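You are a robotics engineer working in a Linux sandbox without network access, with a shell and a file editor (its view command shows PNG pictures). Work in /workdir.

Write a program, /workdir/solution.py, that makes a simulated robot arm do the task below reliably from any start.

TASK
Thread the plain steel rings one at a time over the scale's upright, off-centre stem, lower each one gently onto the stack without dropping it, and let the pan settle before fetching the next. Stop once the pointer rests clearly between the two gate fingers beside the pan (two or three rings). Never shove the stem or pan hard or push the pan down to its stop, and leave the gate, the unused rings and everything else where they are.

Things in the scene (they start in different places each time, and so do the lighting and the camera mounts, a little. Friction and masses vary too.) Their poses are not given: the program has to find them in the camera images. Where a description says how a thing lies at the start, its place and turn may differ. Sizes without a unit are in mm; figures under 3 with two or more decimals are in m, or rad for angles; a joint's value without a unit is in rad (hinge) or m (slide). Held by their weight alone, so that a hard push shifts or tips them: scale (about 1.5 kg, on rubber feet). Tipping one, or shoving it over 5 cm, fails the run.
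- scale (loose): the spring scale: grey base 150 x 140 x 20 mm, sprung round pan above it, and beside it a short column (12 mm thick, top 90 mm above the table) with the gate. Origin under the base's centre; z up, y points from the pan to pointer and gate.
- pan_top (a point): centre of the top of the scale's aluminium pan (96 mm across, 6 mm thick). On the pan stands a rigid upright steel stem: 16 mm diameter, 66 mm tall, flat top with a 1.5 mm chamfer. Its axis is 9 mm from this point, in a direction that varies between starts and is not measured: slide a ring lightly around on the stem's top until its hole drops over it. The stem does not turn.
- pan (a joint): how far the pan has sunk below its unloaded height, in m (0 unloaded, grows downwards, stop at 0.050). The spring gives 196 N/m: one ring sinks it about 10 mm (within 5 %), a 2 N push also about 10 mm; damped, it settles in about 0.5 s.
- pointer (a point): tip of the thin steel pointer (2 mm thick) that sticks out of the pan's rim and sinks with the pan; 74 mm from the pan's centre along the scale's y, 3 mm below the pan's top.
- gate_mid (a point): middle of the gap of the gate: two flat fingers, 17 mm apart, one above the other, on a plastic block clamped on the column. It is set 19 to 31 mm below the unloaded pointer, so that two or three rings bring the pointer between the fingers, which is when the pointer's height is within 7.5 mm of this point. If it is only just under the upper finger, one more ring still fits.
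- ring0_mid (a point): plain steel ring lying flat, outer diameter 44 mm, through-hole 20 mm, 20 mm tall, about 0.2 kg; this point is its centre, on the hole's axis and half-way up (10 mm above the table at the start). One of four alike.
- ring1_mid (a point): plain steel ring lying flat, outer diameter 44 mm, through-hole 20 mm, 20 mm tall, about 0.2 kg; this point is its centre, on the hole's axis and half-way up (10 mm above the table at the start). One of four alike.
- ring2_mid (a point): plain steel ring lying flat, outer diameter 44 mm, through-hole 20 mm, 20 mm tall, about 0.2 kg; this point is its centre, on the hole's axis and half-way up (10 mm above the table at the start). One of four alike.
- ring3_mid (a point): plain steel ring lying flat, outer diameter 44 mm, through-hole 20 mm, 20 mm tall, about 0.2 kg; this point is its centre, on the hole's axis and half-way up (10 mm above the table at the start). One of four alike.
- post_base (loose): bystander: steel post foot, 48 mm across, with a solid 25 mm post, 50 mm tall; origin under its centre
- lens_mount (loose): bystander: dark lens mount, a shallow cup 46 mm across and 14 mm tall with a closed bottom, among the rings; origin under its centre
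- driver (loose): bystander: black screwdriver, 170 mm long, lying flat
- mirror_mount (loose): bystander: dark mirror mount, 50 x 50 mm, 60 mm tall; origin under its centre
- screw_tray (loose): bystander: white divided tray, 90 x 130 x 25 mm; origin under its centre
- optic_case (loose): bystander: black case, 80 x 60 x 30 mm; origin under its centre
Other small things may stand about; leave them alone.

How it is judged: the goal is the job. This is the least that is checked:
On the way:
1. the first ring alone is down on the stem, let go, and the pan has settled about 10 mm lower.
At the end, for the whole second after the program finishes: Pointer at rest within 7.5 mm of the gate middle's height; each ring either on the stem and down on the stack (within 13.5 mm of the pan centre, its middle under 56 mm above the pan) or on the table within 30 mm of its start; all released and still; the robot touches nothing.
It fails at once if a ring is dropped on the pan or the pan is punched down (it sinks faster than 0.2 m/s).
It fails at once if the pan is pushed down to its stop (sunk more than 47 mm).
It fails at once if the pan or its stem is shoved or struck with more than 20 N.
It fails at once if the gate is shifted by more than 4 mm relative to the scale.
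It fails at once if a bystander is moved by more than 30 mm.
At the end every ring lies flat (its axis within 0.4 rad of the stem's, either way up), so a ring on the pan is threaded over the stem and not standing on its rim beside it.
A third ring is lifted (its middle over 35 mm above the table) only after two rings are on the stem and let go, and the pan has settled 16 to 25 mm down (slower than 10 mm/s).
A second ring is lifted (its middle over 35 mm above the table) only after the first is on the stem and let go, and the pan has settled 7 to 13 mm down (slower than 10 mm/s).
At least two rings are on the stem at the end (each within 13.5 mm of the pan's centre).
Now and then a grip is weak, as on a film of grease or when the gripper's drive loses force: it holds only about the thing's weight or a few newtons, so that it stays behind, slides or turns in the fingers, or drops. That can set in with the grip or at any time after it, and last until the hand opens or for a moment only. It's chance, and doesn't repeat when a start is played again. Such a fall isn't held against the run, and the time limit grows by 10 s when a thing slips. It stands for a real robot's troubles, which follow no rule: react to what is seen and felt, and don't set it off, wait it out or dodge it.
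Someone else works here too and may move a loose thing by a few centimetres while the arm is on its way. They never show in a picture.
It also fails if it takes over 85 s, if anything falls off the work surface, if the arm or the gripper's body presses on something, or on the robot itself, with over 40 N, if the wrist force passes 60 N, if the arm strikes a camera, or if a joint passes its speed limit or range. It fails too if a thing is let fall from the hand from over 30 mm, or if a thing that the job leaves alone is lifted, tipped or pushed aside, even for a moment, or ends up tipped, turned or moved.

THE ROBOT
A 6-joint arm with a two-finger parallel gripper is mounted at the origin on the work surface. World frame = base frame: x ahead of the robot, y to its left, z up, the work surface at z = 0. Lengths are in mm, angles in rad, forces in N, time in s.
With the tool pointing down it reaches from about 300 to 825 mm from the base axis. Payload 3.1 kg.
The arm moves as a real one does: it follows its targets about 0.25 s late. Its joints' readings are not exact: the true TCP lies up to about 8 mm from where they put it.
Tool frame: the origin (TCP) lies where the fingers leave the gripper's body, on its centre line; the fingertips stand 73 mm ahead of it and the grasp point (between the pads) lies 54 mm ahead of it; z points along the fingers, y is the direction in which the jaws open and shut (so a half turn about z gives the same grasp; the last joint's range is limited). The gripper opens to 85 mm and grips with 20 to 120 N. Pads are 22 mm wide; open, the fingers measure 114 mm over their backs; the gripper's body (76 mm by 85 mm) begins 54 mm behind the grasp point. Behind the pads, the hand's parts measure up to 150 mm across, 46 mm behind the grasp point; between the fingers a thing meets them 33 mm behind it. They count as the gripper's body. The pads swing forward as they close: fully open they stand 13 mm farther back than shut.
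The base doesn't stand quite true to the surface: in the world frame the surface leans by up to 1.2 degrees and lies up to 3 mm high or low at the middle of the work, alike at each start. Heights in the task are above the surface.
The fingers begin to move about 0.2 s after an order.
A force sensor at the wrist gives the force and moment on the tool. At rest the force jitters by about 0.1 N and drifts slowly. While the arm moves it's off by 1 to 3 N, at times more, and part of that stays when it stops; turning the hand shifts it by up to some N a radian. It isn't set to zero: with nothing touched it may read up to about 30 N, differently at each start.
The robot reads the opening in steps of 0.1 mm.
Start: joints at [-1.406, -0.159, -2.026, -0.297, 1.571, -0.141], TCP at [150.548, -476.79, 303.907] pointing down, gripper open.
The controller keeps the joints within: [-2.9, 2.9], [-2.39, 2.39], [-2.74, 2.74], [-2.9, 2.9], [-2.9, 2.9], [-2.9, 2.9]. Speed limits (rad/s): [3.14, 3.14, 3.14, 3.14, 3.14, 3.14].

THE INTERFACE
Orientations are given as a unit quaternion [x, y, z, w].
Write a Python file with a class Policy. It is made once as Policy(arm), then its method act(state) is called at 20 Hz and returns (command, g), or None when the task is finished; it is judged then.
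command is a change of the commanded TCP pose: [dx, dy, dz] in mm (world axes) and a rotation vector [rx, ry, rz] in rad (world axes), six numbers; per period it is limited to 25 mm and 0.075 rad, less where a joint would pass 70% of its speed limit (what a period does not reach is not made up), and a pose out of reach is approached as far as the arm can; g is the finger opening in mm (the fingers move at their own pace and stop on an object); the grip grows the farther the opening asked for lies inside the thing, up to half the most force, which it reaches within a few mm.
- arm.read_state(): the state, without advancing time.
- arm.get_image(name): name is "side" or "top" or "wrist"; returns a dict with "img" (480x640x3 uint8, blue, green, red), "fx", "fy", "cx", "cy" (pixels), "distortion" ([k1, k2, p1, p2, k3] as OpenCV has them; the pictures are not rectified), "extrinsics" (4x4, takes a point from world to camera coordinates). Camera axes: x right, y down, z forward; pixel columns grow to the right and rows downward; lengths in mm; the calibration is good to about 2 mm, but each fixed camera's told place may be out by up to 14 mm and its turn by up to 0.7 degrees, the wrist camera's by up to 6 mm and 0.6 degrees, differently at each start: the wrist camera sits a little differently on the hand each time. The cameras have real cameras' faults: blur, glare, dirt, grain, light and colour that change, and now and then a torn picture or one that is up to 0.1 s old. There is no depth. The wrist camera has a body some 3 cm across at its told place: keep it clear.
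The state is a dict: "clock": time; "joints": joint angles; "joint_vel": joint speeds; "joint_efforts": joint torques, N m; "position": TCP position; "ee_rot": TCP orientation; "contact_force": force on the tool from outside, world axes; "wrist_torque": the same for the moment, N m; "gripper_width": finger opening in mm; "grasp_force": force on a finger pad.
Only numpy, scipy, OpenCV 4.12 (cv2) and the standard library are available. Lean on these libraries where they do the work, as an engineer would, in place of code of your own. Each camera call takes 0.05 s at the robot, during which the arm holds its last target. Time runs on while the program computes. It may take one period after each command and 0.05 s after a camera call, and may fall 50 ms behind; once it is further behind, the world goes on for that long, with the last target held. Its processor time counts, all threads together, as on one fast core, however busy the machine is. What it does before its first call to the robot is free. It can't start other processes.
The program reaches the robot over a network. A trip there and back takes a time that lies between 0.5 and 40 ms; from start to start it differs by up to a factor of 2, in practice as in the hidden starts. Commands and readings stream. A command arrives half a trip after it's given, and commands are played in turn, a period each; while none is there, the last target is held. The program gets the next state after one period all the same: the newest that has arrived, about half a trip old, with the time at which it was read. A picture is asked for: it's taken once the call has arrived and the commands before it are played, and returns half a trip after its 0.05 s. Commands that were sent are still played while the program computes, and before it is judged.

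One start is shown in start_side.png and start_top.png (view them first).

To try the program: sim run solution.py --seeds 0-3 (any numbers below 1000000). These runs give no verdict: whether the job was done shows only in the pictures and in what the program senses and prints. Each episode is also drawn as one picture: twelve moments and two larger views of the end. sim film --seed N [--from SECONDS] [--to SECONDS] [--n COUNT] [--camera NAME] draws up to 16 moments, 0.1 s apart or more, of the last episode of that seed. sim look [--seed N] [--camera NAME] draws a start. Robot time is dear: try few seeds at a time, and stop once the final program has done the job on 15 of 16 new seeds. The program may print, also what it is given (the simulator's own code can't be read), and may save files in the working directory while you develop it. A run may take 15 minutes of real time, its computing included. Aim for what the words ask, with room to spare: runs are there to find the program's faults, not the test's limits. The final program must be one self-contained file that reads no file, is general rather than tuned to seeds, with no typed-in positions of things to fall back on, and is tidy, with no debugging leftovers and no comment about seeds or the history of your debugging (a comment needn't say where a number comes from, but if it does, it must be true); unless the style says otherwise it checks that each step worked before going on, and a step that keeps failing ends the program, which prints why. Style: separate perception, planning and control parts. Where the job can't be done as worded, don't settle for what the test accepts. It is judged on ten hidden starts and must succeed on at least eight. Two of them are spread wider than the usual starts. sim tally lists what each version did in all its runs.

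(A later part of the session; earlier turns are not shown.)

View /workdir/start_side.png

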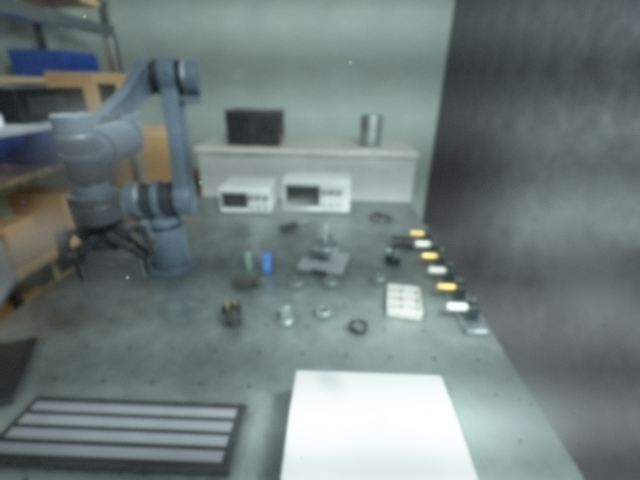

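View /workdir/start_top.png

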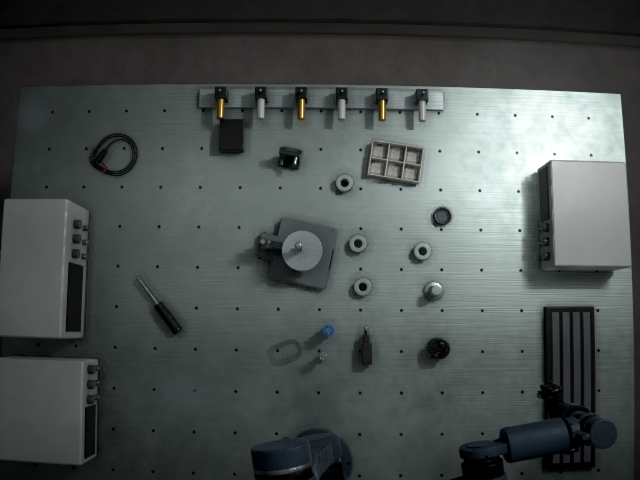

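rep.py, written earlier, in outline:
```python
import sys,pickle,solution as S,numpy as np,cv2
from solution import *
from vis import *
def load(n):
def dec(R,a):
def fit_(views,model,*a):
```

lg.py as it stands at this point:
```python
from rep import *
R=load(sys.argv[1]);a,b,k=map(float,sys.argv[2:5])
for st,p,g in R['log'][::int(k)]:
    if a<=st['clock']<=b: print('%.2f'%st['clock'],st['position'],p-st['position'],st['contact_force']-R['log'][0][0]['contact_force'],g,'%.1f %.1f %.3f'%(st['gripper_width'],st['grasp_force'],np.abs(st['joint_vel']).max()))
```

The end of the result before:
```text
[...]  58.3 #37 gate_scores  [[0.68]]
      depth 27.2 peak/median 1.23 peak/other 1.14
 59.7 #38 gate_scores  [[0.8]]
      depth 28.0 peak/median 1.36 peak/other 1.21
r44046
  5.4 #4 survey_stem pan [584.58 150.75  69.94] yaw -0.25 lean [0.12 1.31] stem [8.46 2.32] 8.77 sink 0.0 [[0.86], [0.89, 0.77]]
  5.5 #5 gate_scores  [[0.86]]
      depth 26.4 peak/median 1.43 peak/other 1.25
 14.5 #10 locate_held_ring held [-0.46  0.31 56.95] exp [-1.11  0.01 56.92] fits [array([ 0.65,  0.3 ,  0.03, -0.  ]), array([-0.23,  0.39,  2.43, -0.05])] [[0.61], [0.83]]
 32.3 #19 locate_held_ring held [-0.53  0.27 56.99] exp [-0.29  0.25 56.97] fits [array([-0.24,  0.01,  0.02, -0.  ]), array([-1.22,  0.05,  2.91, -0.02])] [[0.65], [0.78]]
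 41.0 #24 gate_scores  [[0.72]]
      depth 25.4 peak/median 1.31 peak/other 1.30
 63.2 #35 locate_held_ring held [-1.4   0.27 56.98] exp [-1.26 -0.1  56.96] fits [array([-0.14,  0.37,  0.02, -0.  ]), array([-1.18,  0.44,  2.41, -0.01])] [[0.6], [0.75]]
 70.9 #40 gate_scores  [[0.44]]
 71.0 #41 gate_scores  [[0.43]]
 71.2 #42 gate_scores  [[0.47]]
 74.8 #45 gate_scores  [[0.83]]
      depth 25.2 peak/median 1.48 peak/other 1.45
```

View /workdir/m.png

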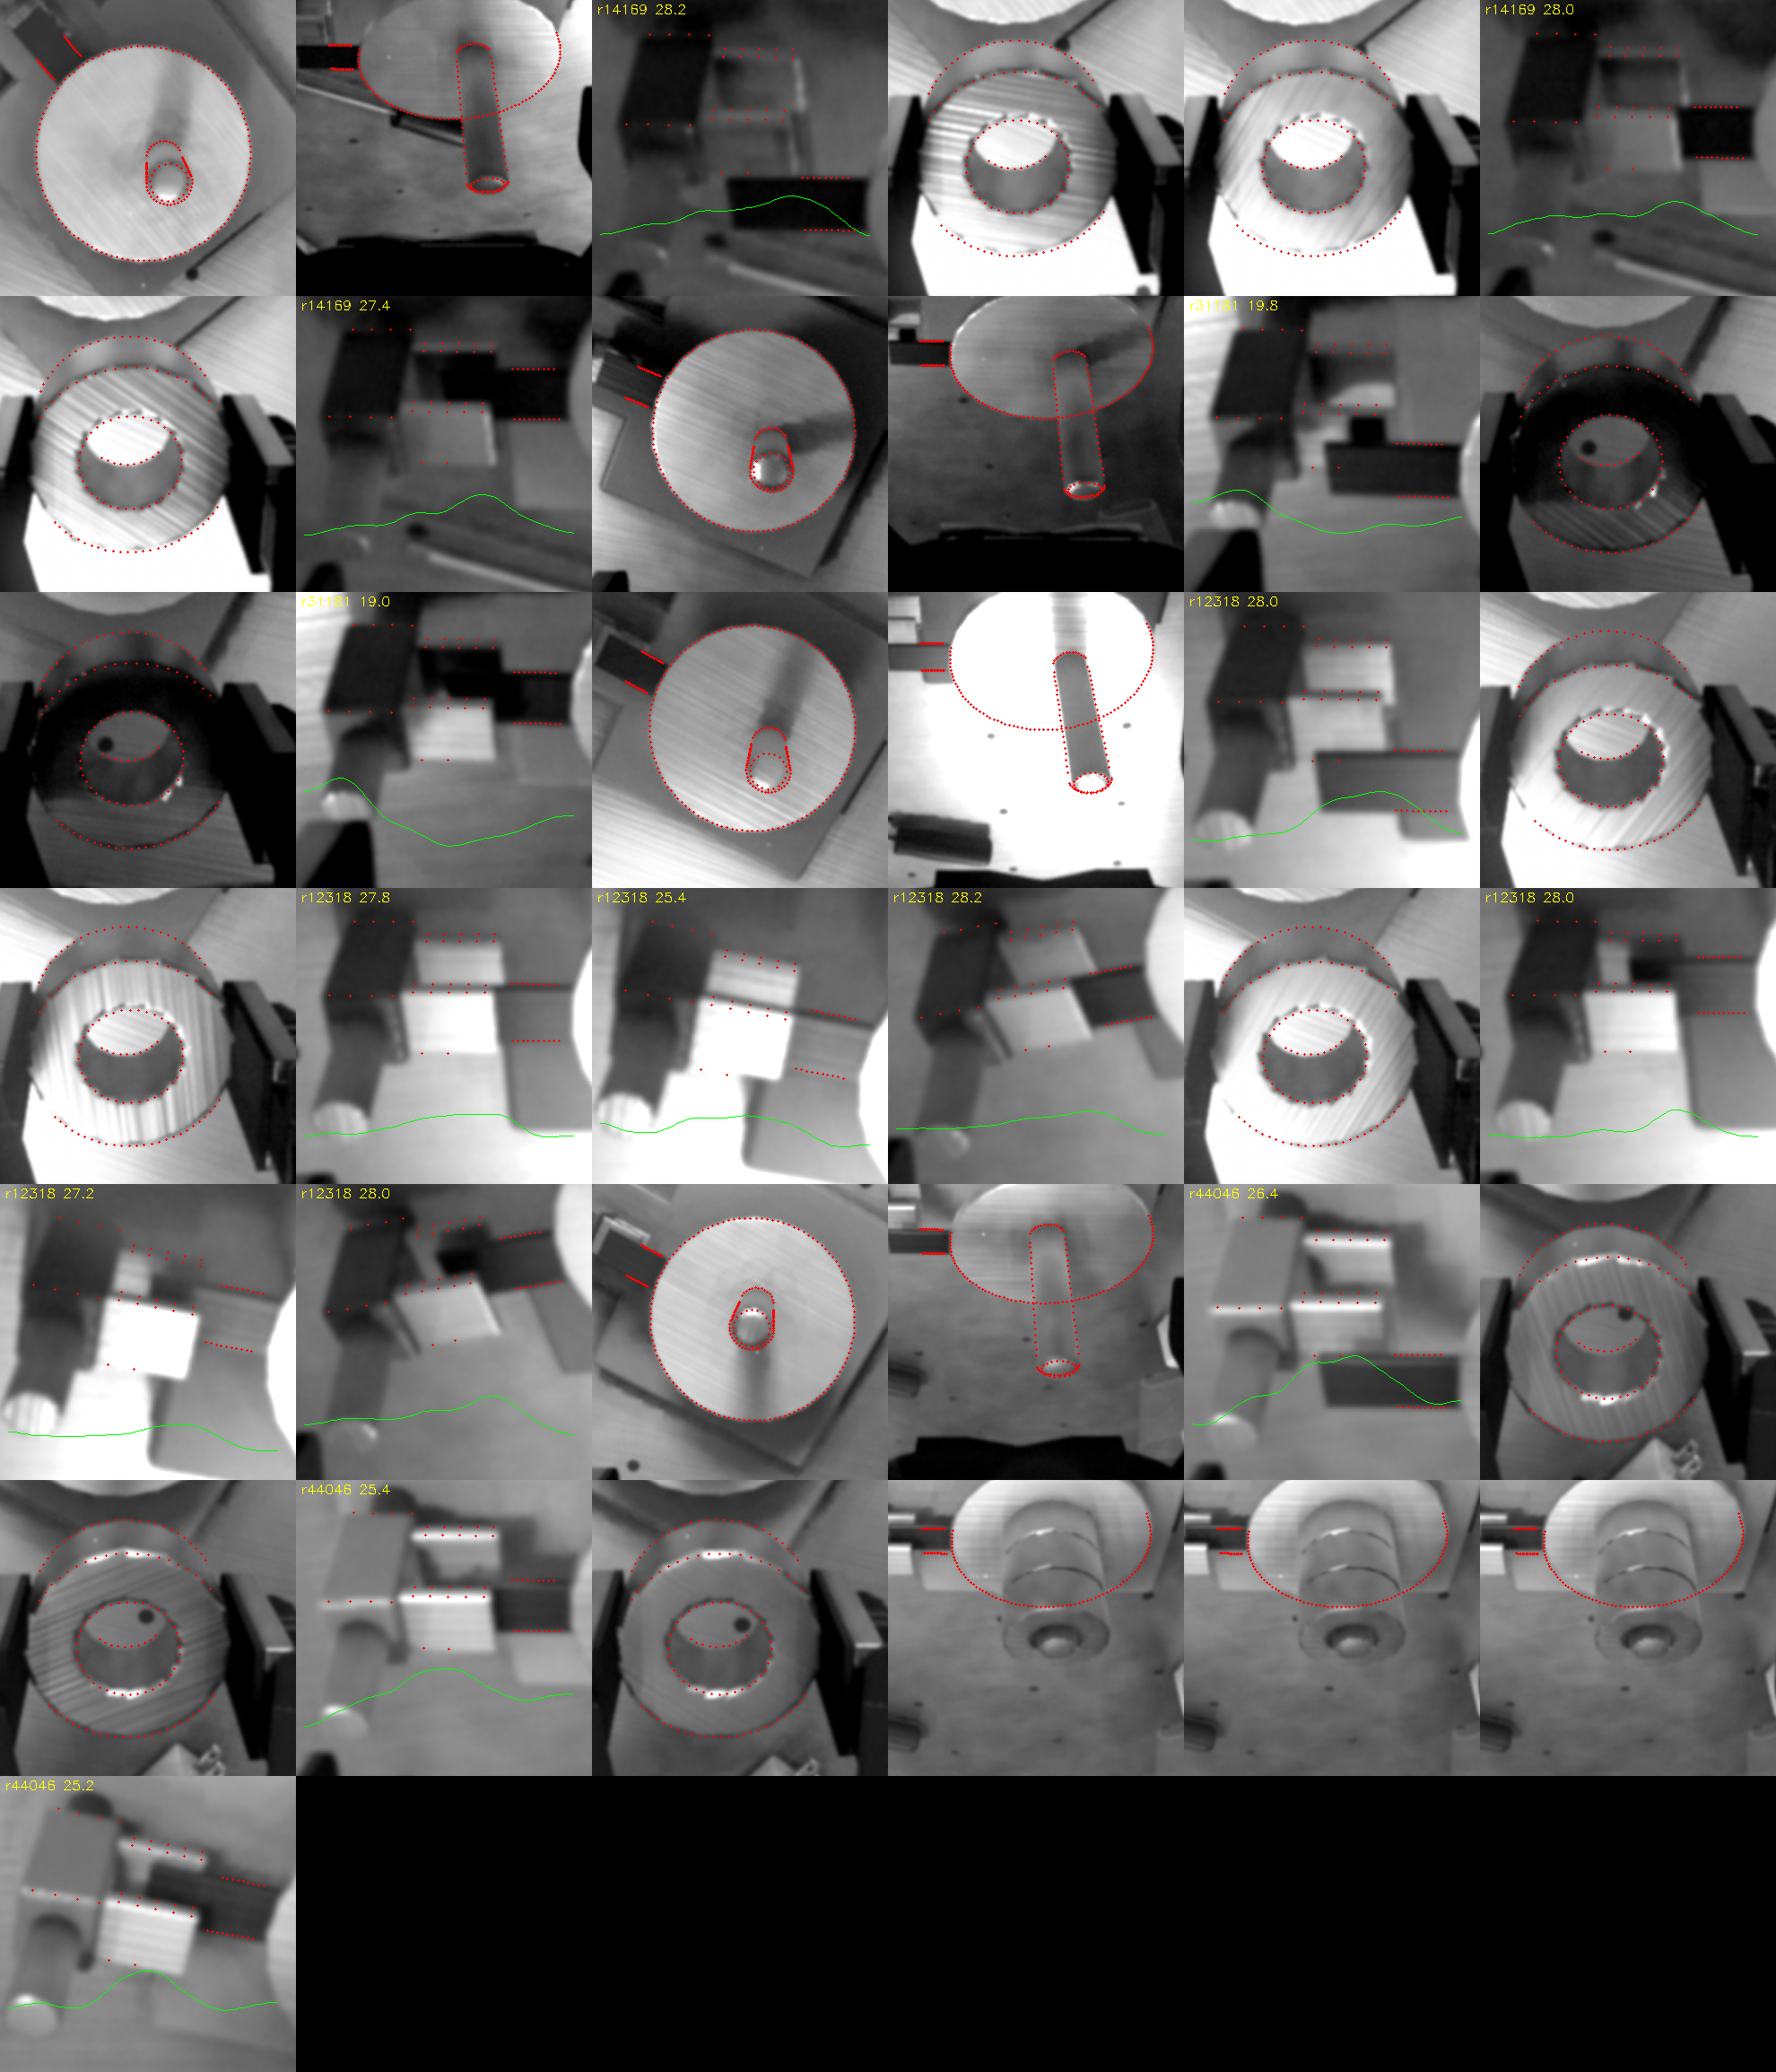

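```bash
cd /workdir; python3 rep.py r44046 | grep -E 'ring' | cut -c1-200; cat > fs.py <<'E'
from rep import *
for nm in sys.argv[1].split(','):
    R=load(nm);T=np.array([l[0]['clock'] for l in R['log']]);F=np.array([l[0]['contact_force'] for l in R['log']]);G=np.array([l[2] for l in R['log']]);W=np.array([l[0]['gripper_width'] for l in R['log']]);GF=np.array([l[0]['grasp_force'] for l in R['log']])
    tp=[(c[0],c[3]) for c in R['calls'] if c[1]=='track_pan'];last=0
    for t,_ in tp:
        if t<last: continue
        i=np.searchsorted(T,t);j=i+np.argmax(G[i:]>40);last=T[j]
        if j==i: continue
        f=gaussian_filter1d(F[i:j+3]-F[i:i+3].mean(0),1.5,axis=0)
        print(nm,'t %.1f-%.1f side max %.1f  fz max %.1f  fz at release %.1f  change on release %.1f width %.1f grip min %.0f'%(t,last,np.hypot(f[:,0],f[:,1]).max(),f[:,2].max(),f[-1,2],F[j+5:j+8,2].mean()-F[j:j+3,2].mean(),W[i],GF[i:j].min()),'pan z',[None if p is None else round(float(p[2]),1) for u,p in tp if t<=u<last])
E
python3 fs.py r16871,r77379,r14169,r31181,r12318,r44046
cat > sh.py <<'E'
from rep import *
R=load(sys.argv[1]);grid([R['shots'][int(i)][0]['img'] for i in sys.argv[2:]],3)
E
python3 sh.py r44046 1 25 26 27 28 29 30 31 32
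```

View /workdir/m.png

```text
  0.0 #1 rings_from_above [[708.0, -122.0, 20.0], [516.0, -212.0, 20.0], [590.0, -330.0, 20.0], [398.0, -414.0, 20.0]] []
  7.6 #6 locate_ring [510.01, -204.73, 11.94] [[1.0]]
  8.9 #7 locate_ring [511.37, -204.79, 11.94] [[0.88]]
 10.1 #8 locate_ring [509.84, -205.67, 11.95] [[0.92]]
 10.2 #8 triangulate_ring [511.25, -205.03, 15.51] [[0.79, 0.87]]
 14.5 #10 locate_held_ring held [-0.46  0.31 56.95] exp [-1.11  0.01 56.92] fits [array([ 0.65,  0.3 ,  0.03, -0.  ]), array([-0.23,  0.39,  2.43, -0.05])] [[0.61], [0.83]]
 22.2 #14 top_ring_is_seated 1.0 [[0.89]]
 24.8 #15 locate_ring [393.66, -405.82, 11.94] [[0.99]]
 26.1 #16 locate_ring [395.02, -405.91, 11.95] [[0.75]]
 27.2 #17 locate_ring [392.73, -407.53, 11.95] [[0.89]]
 27.3 #17 triangulate_ring [394.86, -406.03, 17.48] [[0.78, 0.87]]
 32.3 #19 locate_held_ring held [-0.53  0.27 56.99] exp [-0.29  0.25 56.97] fits [array([-0.24,  0.01,  0.02, -0.  ]), array([-1.22,  0.05,  2.91, -0.02])] [[0.65], [0.78]]
 39.2 #23 top_ring_is_seated 1.0 [[0.86]]
 43.3 #25 locate_ring [586.22, -321.96, 11.94] [[1.0]]
 44.5 #26 locate_ring [587.49, -321.84, 11.94] [[0.85]]
 45.9 #27 locate_ring [586.07, -322.78, 11.94] [[0.92]]
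 46.0 #27 triangulate_ring [587.45, -322.13, 15.56] [[0.78, 0.89]]
 49.4 #28 locate_ring [583.63, -317.64, 15.56] [[0.99]]
 50.7 #29 locate_ring [584.45, -317.51, 15.55] [[0.76]]
 52.2 #30 locate_ring [584.42, -318.13, 15.55] [[0.9]]
 52.3 #30 triangulate_ring [584.35, -317.98, 15.33] [[0.77, 0.91]]
 55.7 #31 locate_ring [581.38, -315.27, 15.33] [[0.99]]
 57.0 #32 locate_ring [582.33, -315.08, 15.33] [[0.81]]
 58.5 #33 locate_ring [582.13, -315.71, 15.33] [[0.94]]
 58.6 #33 triangulate_ring [582.28, -315.28, 15.89] [[0.73, 0.87]]
 63.2 #35 locate_held_ring held [-1.4   0.27 56.98] exp [-1.26 -0.1  56.96] fits [array([-0.14,  0.37,  0.02, -0.  ]), array([-1.18,  0.44,  2.41, -0.01])] [[0.6], [0.75]]
 69.3 #39 top_ring_is_seated 1.0 [[0.88]]
r16871 t 17.1-21.1 side max 0.5  fz max 2.1  fz at release 2.1  change on release -0.1 width 41.2 grip min 66 pan z [72.1, 72.5]
r16871 t 33.5-36.9 side max 0.4  fz max 2.2  fz at release 2.2  change on release 0.0 width 41.7 grip min 61 pan z [61.7, 62.2]
r77379 t 15.7-19.8 side max 0.5  fz max 2.7  fz at release 2.7  change on release -0.5 width 41.2 grip min 66 pan z [70.2, 70.3]
r77379 t 33.4-36.8 side max 0.8  fz max 2.6  fz at release 2.6  change on release -0.6 width 41.8 grip min 61 pan z [60.2, 60.4]
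r77379 t 52.0-54.7 side max 0.6  fz max 2.5  fz at release 2.5  change on release -0.3 width 41.3 grip min 65 pan z [50.5, 50.2]
r14169 t 15.9-20.0 side max 0.7  fz max 2.7  fz at release 2.7  change on release -0.5 width 41.8 grip min 61 pan z [70.2, 70.2]
r14169 t 32.9-36.3 side max 0.8  fz max 2.8  fz at release 2.8  change on release -0.6 width 41.8 grip min 61 pan z [60.3, 60.5]
r14169 t 51.4-54.1 side max 0.3  fz max 2.4  fz at release 2.3  change on release -0.4 width 41.7 grip min 44 pan z [50.0, 50.4]
r31181 t 15.6-19.6 side max 1.7  fz max 2.9  fz at release 2.9  change on release -0.6 width 41.2 grip min 63 pan z [70.9, 71.2]
r31181 t 31.6-35.0 side max 0.6  fz max 2.4  fz at release 2.4  change on release -0.5 width 41.7 grip min 61 pan z [60.8, 61.0]
r12318 t 15.4-19.4 side max 0.6  fz max 2.5  fz at release 2.5  change on release -0.2 width 42.1 grip min 61 pan z [70.5, 70.2]
r12318 t 31.2-34.6 side max 2.3  fz max 2.9  fz at release 2.9  change on release -0.8 width 41.8 grip min 61 pan z [60.4, 59.9]
r12318 t 50.9-53.6 side max 0.6  fz max 2.7  fz at release 2.7  change on release -0.7 width 41.9 grip min 61 pan z [50.3, 49.9]
r44046 t 16.0-20.1 side max 2.2  fz max 2.6  fz at release 2.6  change on release -0.7 width 41.2 grip min 66 pan z [69.8, 70.3]
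r44046 t 33.7-37.0 side max 2.1  fz max 2.8  fz at release 2.8  change on release -0.8 width 41.9 grip min 61 pan z [60.1, 60.3]
r44046 t 64.5-67.2 side max 0.7  fz max 2.7  fz at release 2.7  change on release -0.8 width 41.2 grip min 66 pan z [50.0, 50.6]
```

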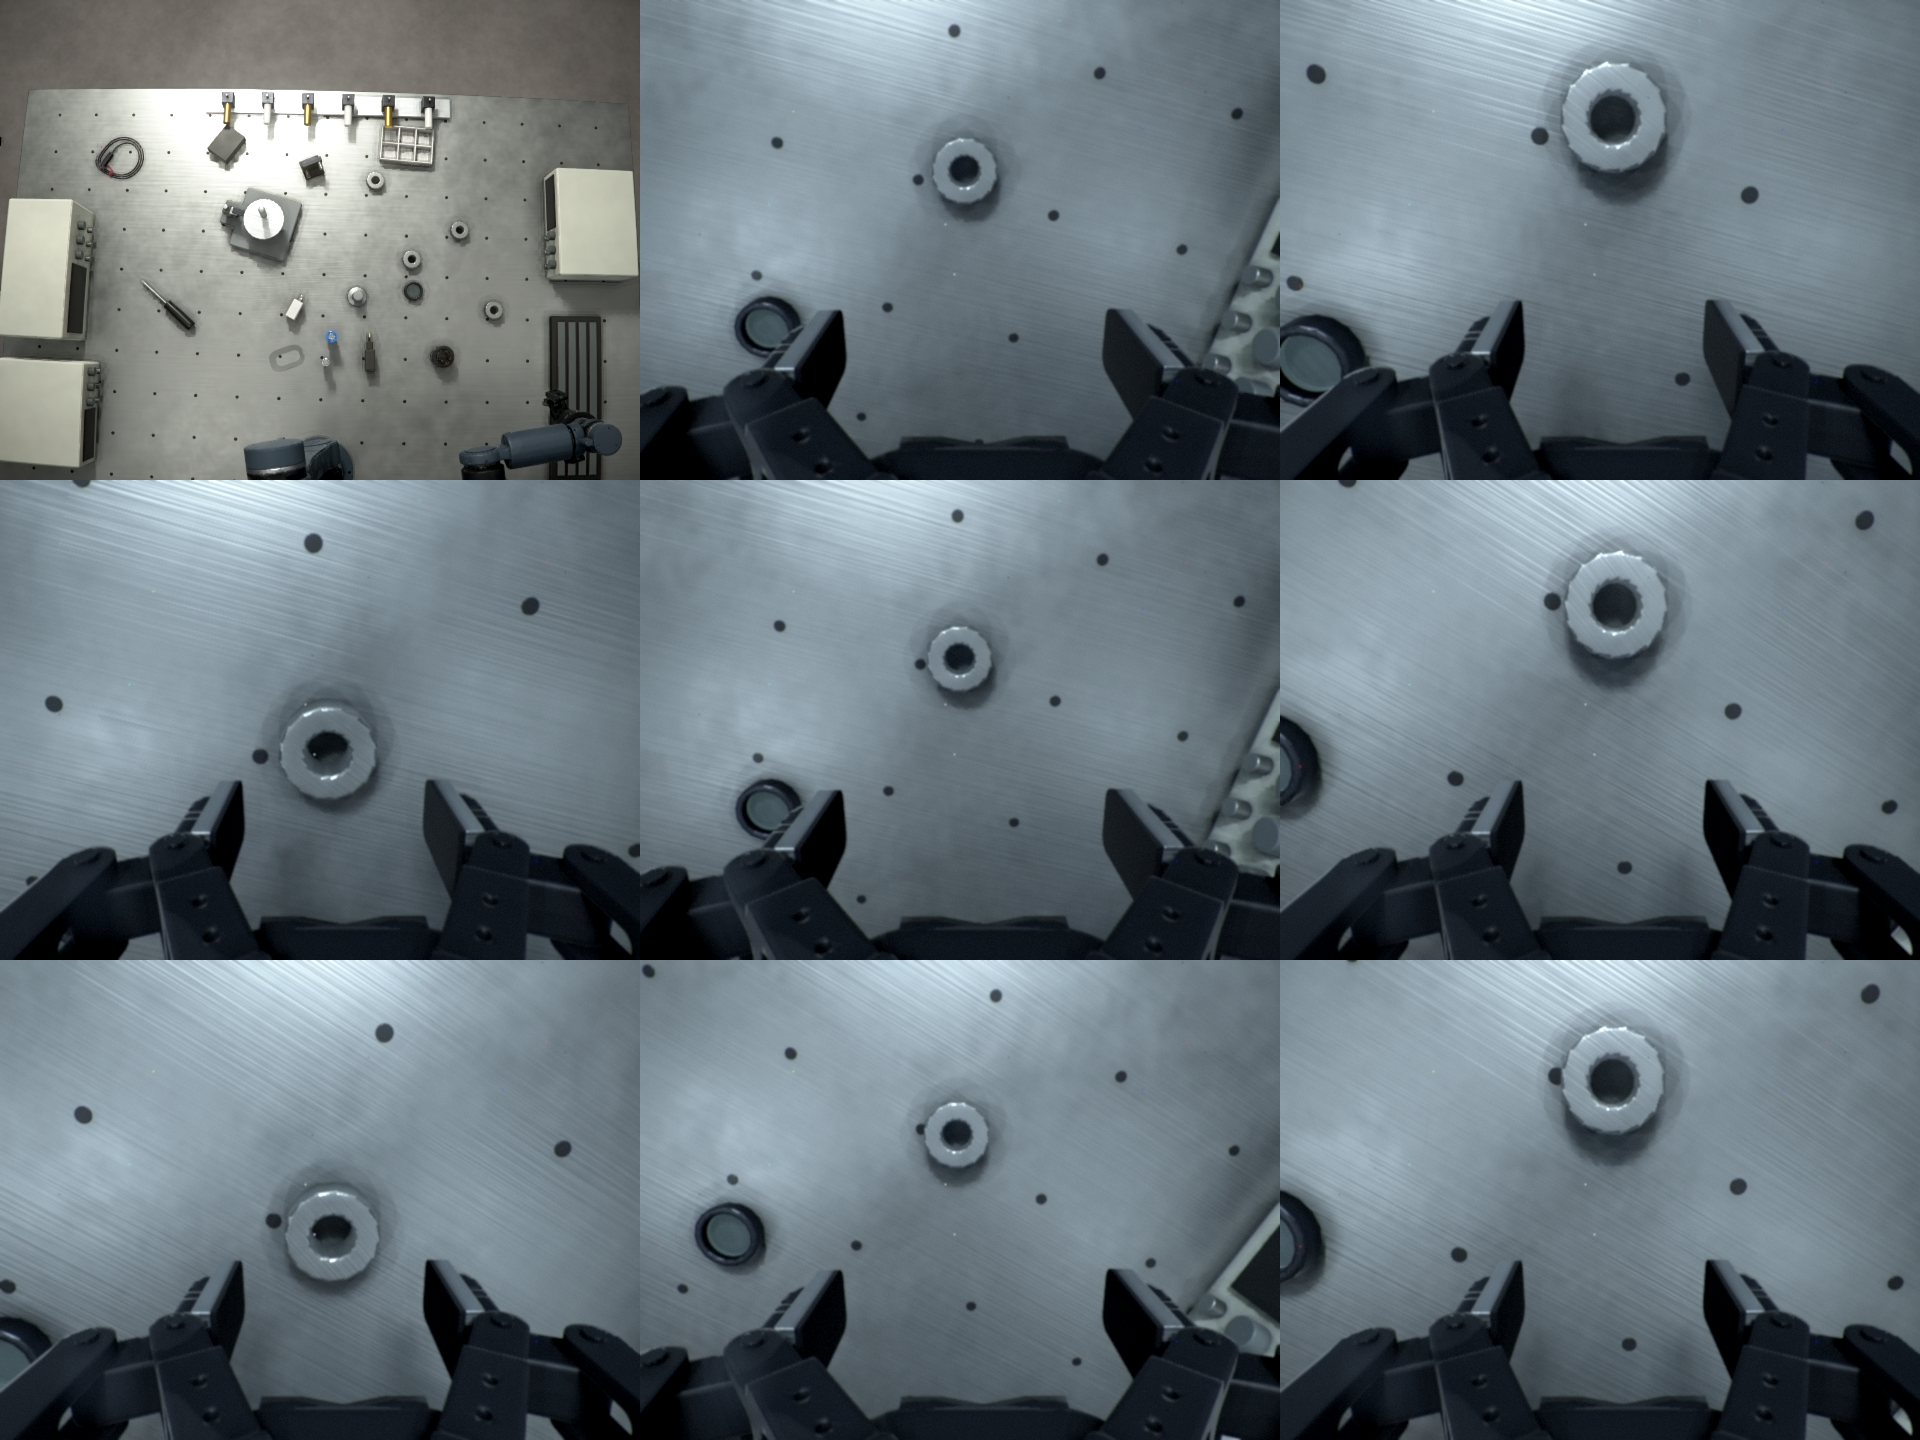

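```bash
cd /workdir; python3 lg.py r44046 47.2 48.8 1;echo;python3 lg.py r44046 53.6 55 1; echo; python3 lg.py r44046 59.9 61 1; echo;python3 lg.py r14169 52 54.2 2
```

```text
47.21 [ 589.18 -319.35   73.93] [-1.73 -2.77 -2.36] [-0.67 -0.   -0.03] 62.0 62.0 0.0 0.038
47.26 [ 589.22 -319.32   73.29] [-1.77 -2.81 -1.73] [-0.41  0.19  0.19] 35.0 62.0 0.0 0.026
47.31 [ 589.25 -319.3    72.84] [-1.8  -2.83 -1.28] [-0.68  0.21  0.9 ] 35.0 62.0 0.0 0.019
47.36 [ 589.26 -319.28   72.51] [-1.81 -2.85 -0.95] [-0.28 -0.03  0.29] 35.0 62.0 0.0 0.012
47.41 [ 589.26 -319.26   72.29] [-1.81 -2.87 -0.73] [-0.64  0.1   0.14] 35.0 62.0 0.0 0.008
47.46 [ 589.26 -319.24   72.11] [-1.81 -2.89 -0.55] [-0.46 -0.13  0.15] 35.0 62.0 0.0 0.007
47.51 [ 589.26 -319.23   72.01] [-1.82 -2.9  -0.45] [-0.32 -0.03  0.01] 35.0 56.2 0.0 0.004
47.56 [ 589.25 -319.21   71.9 ] [-1.8  -2.91 -0.34] [-0.38  0.09 -0.25] 35.0 48.8 0.0 0.003
47.61 [ 589.1  -319.91   72.41] [-1.65 -2.22 -0.85] [-2.89  2.12 11.4 ] 35.0 41.7 44.0 0.040
47.66 [ 589.24 -319.93   72.51] [-1.79 -2.19 -0.95] [-3.29  1.89 15.62] 35.0 41.2 67.2 0.028
47.71 [ 589.29 -319.93   72.58] [-1.84 -2.2  -1.02] [ 0.52 -0.26  0.79] 35.0 41.2 65.6 0.005
47.76 [ 589.29 -319.9    72.55] [-1.84 -2.23 -0.99] [-0.46  0.16  2.92] 35.0 41.2 65.2 0.049
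47.81 [ 589.3  -319.89   72.55] [-1.85 -2.23 -0.99] [-0.61  0.09  3.09] 35.0 41.2 65.9 0.001
47.86 [ 589.23 -319.77   72.24] [-1.78 -2.35 -0.68] [-0.38 -0.18  1.99] 35.0 42.2 24.4 0.009
47.91 [ 589.23 -319.78   72.17] [-1.78 -2.35  0.82] [-0.24  0.06  1.96] 35.0 42.3 17.8 0.002
47.96 [ 589.21 -319.77   72.09] [-1.77 -2.35  5.12] [-0.19 -0.33  1.8 ] 35.0 42.4 17.2 0.002
48.01 [ 589.2  -319.77   72.05] [-1.76 -2.36 11.99] [-0.54 -0.49  1.44] 35.0 42.4 17.1 0.005
48.06 [ 589.2  -319.76   72.05] [-1.76 -2.37 21.18] [-0.58 -0.6   1.57] 35.0 42.4 17.1 0.002
48.11 [ 589.15 -319.63   71.92] [-1.7  -2.5  32.48] [ 0.45 -0.64  2.11] 35.0 42.4 17.1 0.077
48.16 [ 588.3  -318.9    71.57] [-0.86 -3.22 45.55] [-0.16 -0.11 -1.42] 35.0 42.4 16.8 0.201
48.21 [ 587.34 -318.11   73.23] [ 0.11 -4.02 57.62] [-1.39  0.78 -2.69] 35.0 42.4 15.9 0.248
48.26 [ 587.26 -318.1    79.  ] [ 0.19 -4.01 66.09] [-1.04  0.72 -3.02] 35.0 42.4 12.7 0.316
48.31 [ 587.35 -318.1    87.35] [-0.05 -2.66 71.87] [-1.05 -0.23 -0.43] 35.0 42.3 5.7 0.375
48.36 [ 586.88 -317.79   96.17] [ 0.42 -2.97 65.03] [-0.75 -0.13 -1.13] 85.0 36.0 0.0 0.458
48.41 [ 586.3  -317.37  105.52] [ 1.   -3.39 61.39] [-2.66  0.67 -0.68] 85.0 35.1 0.0 0.519
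48.46 [ 586.43 -317.4   116.7 ] [ 0.87 -3.36 59.05] [-1.8   0.45 -0.29] 85.0 35.1 0.0 0.468
48.51 [ 587.05 -317.48  127.95] [ 0.25 -3.28 58.86] [ 0.49 -0.49  0.36] 85.0 35.1 0.0 0.431
48.56 [ 587.21 -317.23  137.31] [ 0.09 -3.54 61.6 ] [-0.09 -0.9   1.43] 85.0 35.1 0.0 0.425
48.61 [ 586.95 -316.89  145.46] [ 0.36 -3.87 65.31] [-0.92 -0.7  -0.67] 85.0 41.0 0.0 0.437
48.66 [ 586.75 -316.64  153.9 ] [-0.41 -4.47 67.26] [-0.49  0.36 -1.11] 85.0 48.2 0.0 0.460
48.71 [ 586.77 -316.55  163.27] [-4.72 -6.1  65.7 ] [ 0.21  1.82 -1.29] 85.0 55.6 0.0 0.489
48.76 [ 586.9  -316.61  173.45] [-11.69  -8.5   59.93] [ 0.75  0.52 -0.89] 85.0 63.0 0.0 0.503

53.62 [ 584.84 -317.33   72.95] [-0.48 -0.65 -1.61] [-0.63 -0.06  0.23] 35.0 62.0 0.0 0.028
53.67 [ 584.85 -317.33   72.52] [-0.5  -0.64 -1.18] [-0.63 -0.16  0.03] 35.0 62.0 0.0 0.019
53.72 [ 584.86 -317.33   72.21] [-0.51 -0.65 -0.88] [-0.68 -0.04  0.14] 35.0 62.0 0.0 0.013
53.77 [ 584.86 -317.32   71.99] [-0.51 -0.65 -0.66] [-0.74 -0.18 -0.03] 35.0 62.0 0.0 0.008
53.82 [ 584.86 -317.31   71.84] [-0.51 -0.66 -0.5 ] [-0.56 -0.12  0.01] 35.0 62.0 0.0 0.006
53.87 [ 584.85 -317.32   71.73] [-0.5  -0.66 -0.4 ] [-0.5   0.18  0.2 ] 35.0 56.2 0.0 0.004
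53.92 [ 584.84 -317.3    71.62] [-0.49 -0.67 -0.29] [-0.56  0.04  0.05] 35.0 48.8 0.0 0.003
53.97 [ 585.05 -317.61   72.3 ] [-0.69 -0.37 -0.96] [0.55 0.1  0.11] 35.0 42.1 63.5 0.046
54.02 [ 585.1  -317.64   72.23] [-0.75 -0.34 -0.9 ] [-0.24  0.36  4.29] 35.0 42.1 61.2 0.050
54.07 [ 585.1  -317.65   72.26] [-0.75 -0.32 -0.92] [-0.41 -0.12  2.96] 35.0 42.1 61.2 0.010
54.12 [ 585.12 -317.63   72.25] [-0.77 -0.34 -0.91] [-0.62 -0.44  2.85] 35.0 42.1 61.2 0.013
54.17 [ 585.13 -317.62   72.24] [-0.78 -0.35 -0.91] [-0.23 -0.5   2.88] 35.0 42.1 61.2 0.001
54.22 [ 584.92 -317.37   71.62] [-0.57 -0.6  -0.29] [-0.6   0.59 -0.08] 35.0 43.4 2.1 0.017
54.27 [ 584.87 -317.36   71.35] [-0.52 -0.61  1.46] [-0.74  0.31 -0.27] 35.0 42.7 4.4 0.005
54.32 [ 584.88 -317.38   71.36] [-0.53 -0.59  5.81] [-0.87  0.01  0.25] 35.0 42.7 7.1 0.003
54.37 [ 584.9  -317.38   71.38] [-0.54 -0.59 12.85] [-0.95  0.26  0.47] 35.0 42.6 10.5 0.000
54.42 [ 584.9  -317.37   71.38] [-0.55 -0.6  22.33] [-0.88  0.22  0.51] 35.0 42.6 11.3 0.002
54.47 [ 584.83 -317.36   71.32] [-0.47 -0.61 33.9 ] [ 0.13 -0.37  0.9 ] 35.0 42.6 11.4 0.076
54.52 [ 583.96 -316.81   71.31] [ 0.39 -1.16 46.97] [-0.5  -0.13 -2.3 ] 35.0 42.6 11.6 0.194
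54.57 [ 583.21 -316.22   73.66] [ 1.14 -1.75 58.69] [-0.95  0.35 -2.86] 35.0 42.6 11.5 0.252
54.62 [ 583.17 -316.25   79.87] [ 1.17 -1.65 66.97] [-0.91  0.49 -1.56] 35.0 42.4 11.4 0.326
54.67 [ 583.13 -316.2    88.11] [ 1.05 -0.02 73.07] [ 0.32 -0.24 -0.75] 35.0 41.8 11.0 0.393
54.72 [ 582.59 -315.81   96.93] [ 1.58 -0.41 66.2 ] [ 0.17 -0.41 -1.22] 85.0 35.7 0.0 0.473
54.77 [ 582.07 -315.42  106.65] [ 2.11 -0.8  62.14] [ 1.65 -1.13 -0.86] 85.0 35.1 0.0 0.534
54.82 [ 582.22 -315.49  118.19] [ 1.95 -0.73 59.34] [ 0.94 -1.79 -1.5 ] 85.0 35.1 0.0 0.482
54.87 [ 582.86 -315.44  129.63] [ 1.31 -0.78 58.79] [ 1.04 -0.53  0.84] 85.0 35.1 0.0 0.442
54.92 [ 582.99 -315.13  139.1 ] [ 1.18 -1.09 61.2 ] [-1.05 -0.21 -0.09] 85.0 35.1 0.0 0.434
54.97 [ 582.71 -314.75  147.33] [ 1.47 -1.47 64.55] [-1.97 -1.12 -0.1 ] 85.0 41.0 0.0 0.443

59.92 [ 582.84 -314.51   73.05] [-0.56 -0.76 -1.16] [-0.63  0.1   0.28] 35.0 62.0 0.0 0.018
59.98 [ 582.85 -314.5    72.75] [-0.58 -0.77 -0.87] [-0.43  0.35  0.05] 35.0 62.0 0.0 0.013
60.02 [ 582.86 -314.5    72.54] [-0.58 -0.78 -0.65] [-0.63  0.14 -0.12] 35.0 62.0 0.0 0.008
60.08 [ 582.86 -314.49   72.38] [-0.58 -0.79 -0.5 ] [-0.46 -0.04 -0.13] 35.0 62.0 0.0 0.005
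60.12 [ 582.86 -314.48   72.27] [-0.58 -0.8  -0.39] [-0.65 -0.14 -0.01] 35.0 56.2 0.0 0.004
60.17 [ 582.84 -314.47   72.17] [-0.56 -0.81 -0.28] [-0.59 -0.19  0.06] 35.0 48.8 0.0 0.003
60.23 [ 582.94 -314.73   72.54] [-0.67 -0.55 -0.65] [-6.01  3.06  9.76] 35.0 41.7 42.6 0.065
60.27 [ 583.03 -314.8    72.61] [-0.75 -0.48 -0.72] [-3.22  1.43 14.09] 35.0 41.2 67.6 0.034
60.33 [ 583.05 -314.79   72.67] [-0.77 -0.49 -0.78] [-0.51  0.06  3.52] 35.0 41.2 66.4 0.024
60.38 [ 583.04 -314.78   72.68] [-0.76 -0.5  -0.79] [-0.65 -0.05  1.92] 35.0 41.2 66.2 0.007
60.42 [ 583.04 -314.8    72.67] [-0.76 -0.48 -0.78] [-0.89  0.12  2.62] 35.0 41.2 66.2 0.002
60.48 [ 583.04 -314.79   72.67] [-0.76 -0.49 -0.78] [-0.92  0.06  2.8 ] 35.0 41.2 66.2 0.003
60.52 [ 583.04 -314.8    72.68] [-0.77 -0.48  0.67] [-0.73  0.01  2.54] 35.0 41.2 66.2 0.003
60.58 [ 583.04 -314.79   72.67] [-0.76 -0.49  4.99] [-0.77  0.01  2.36] 35.0 41.2 66.2 0.004
60.62 [ 583.04 -314.8    72.68] [-0.77 -0.48 11.97] [-0.84 -0.04  2.63] 35.0 41.2 66.2 0.003
60.67 [ 583.04 -314.8    72.67] [-0.76 -0.48 21.36] [-0.75 -0.03  2.6 ] 35.0 41.2 66.2 0.004
60.73 [ 583.03 -314.78   72.66] [-0.75 -0.5  32.76] [ 0.32 -0.66  4.08] 35.0 41.2 66.3 0.073
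60.77 [ 582.25 -314.27   72.71] [ 0.03 -1.01 45.65] [-0.12  0.73  0.14] 35.0 41.2 65.9 0.220
60.83 [ 581.05 -313.33   73.84] [ 1.23 -1.95 58.46] [-0.5  -0.3  -4.37] 35.0 41.2 65.7 0.274
60.88 [ 580.7  -313.16   79.04] [ 1.57 -2.06 67.66] [-0.58 -0.01 -4.49] 35.0 41.2 65.7 0.317
60.92 [ 580.8  -313.24   87.46] [ 1.32 -0.37 73.48] [ 0.02  0.1  -1.96] 35.0 41.2 65.7 0.386
60.98 [ 580.24 -312.76   96.1 ] [ 1.51  2.9  78.36] [-0.89  0.04 -2.83] 35.0 41.2 65.7 0.478

52.02 [527.86 257.04 196.09] [ 0.48 -0.27 -4.29] [ 1.45  0.21 -1.67] 35.0 41.7 43.6 0.040
52.12 [527.59 256.93 194.11] [ 0.51 -0.45 -5.05] [ 0.99  0.01 -1.83] 35.0 41.7 43.6 0.055
52.23 [527.38 256.62 191.71] [ 0.53 -0.38 -4.91] [ 0.96 -0.27 -2.28] 35.0 41.7 43.6 0.063
52.33 [527.21 256.19 189.16] [ 0.56 -0.1  -3.85] [ 0.98 -0.11 -2.02] 35.0 41.7 43.6 0.063
52.42 [527.   255.92 186.78] [ 0.73  0.11 -2.  ] [ 0.9  -0.09 -2.17] 35.0 41.7 43.6 0.054
52.52 [526.81 255.76 184.91] [ 0.92  0.27 -0.13] [ 0.77 -0.21 -1.98] 35.0 41.7 43.6 0.039
52.62 [526.68 255.69 183.75] [1.04 0.34 1.03] [ 0.65 -0.31 -2.15] 35.0 41.7 43.6 0.023
52.73 [526.63 255.67 183.18] [1.09 0.36 1.6 ] [ 0.8  -0.18 -2.08] 35.0 41.7 43.6 0.011
52.88 [526.6  255.66 182.82] [1.12 0.37 1.28] [ 0.97 -0.09 -1.9 ] 35.0 41.7 43.6 0.004
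52.98 [526.6  255.67 182.7 ] [ 1.09  0.36 -0.59] [ 0.97 -0.04 -1.88] 35.0 41.7 43.6 0.008
53.08 [526.61 255.67 182.22] [ 1.02  0.36 -3.21] [ 0.85  0.1  -1.69] 35.0 41.7 43.6 0.025
53.18 [526.62 255.57 180.93] [ 0.95  0.45 -5.82] [ 1.1  -0.32 -1.47] 35.0 41.7 43.6 0.050
53.28 [526.58 255.54 178.67] [ 0.92  0.47 -7.89] [ 1.02 -0.14 -1.72] 35.0 41.7 43.6 0.077
53.38 [526.52 255.52 175.56] [ 0.9   0.48 -9.1 ] [ 1.32 -0.12 -1.89] 35.0 41.7 43.6 0.099
53.48 [526.46 255.48 171.81] [ 0.9   0.52 -9.26] [ 0.98 -0.22 -1.55] 35.0 41.7 43.6 0.113
53.58 [526.44 255.47 167.9 ] [ 0.86  0.53 -8.44] [ 1.16 -0.16 -1.42] 35.0 41.7 43.6 0.114
53.68 [526.46 255.49 164.18] [ 0.81  0.5  -6.71] [ 0.73 -0.7  -0.93] 35.0 41.7 43.6 0.108
53.78 [526.43 255.47 160.82] [ 0.83  0.52 -4.04] [ 0.38 -0.15 -1.15] 35.0 41.7 43.7 0.090
53.88 [526.41 255.44 158.23] [ 0.85  0.55 -1.45] [1.03 0.31 0.02] 35.0 41.7 43.8 0.064
53.98 [526.4  255.43 156.61] [0.86 0.56 0.17] [1.16 0.23 0.37] 35.0 41.7 43.8 0.036
54.08 [526.38 255.43 155.76] [0.88 0.56 1.03] [ 0.77 -0.04  0.45] 62.0 41.7 43.8 0.017
54.18 [526.37 255.42 155.32] [0.89 0.57 1.46] [0.97 0.31 0.26] 62.0 41.7 43.8 0.009
```

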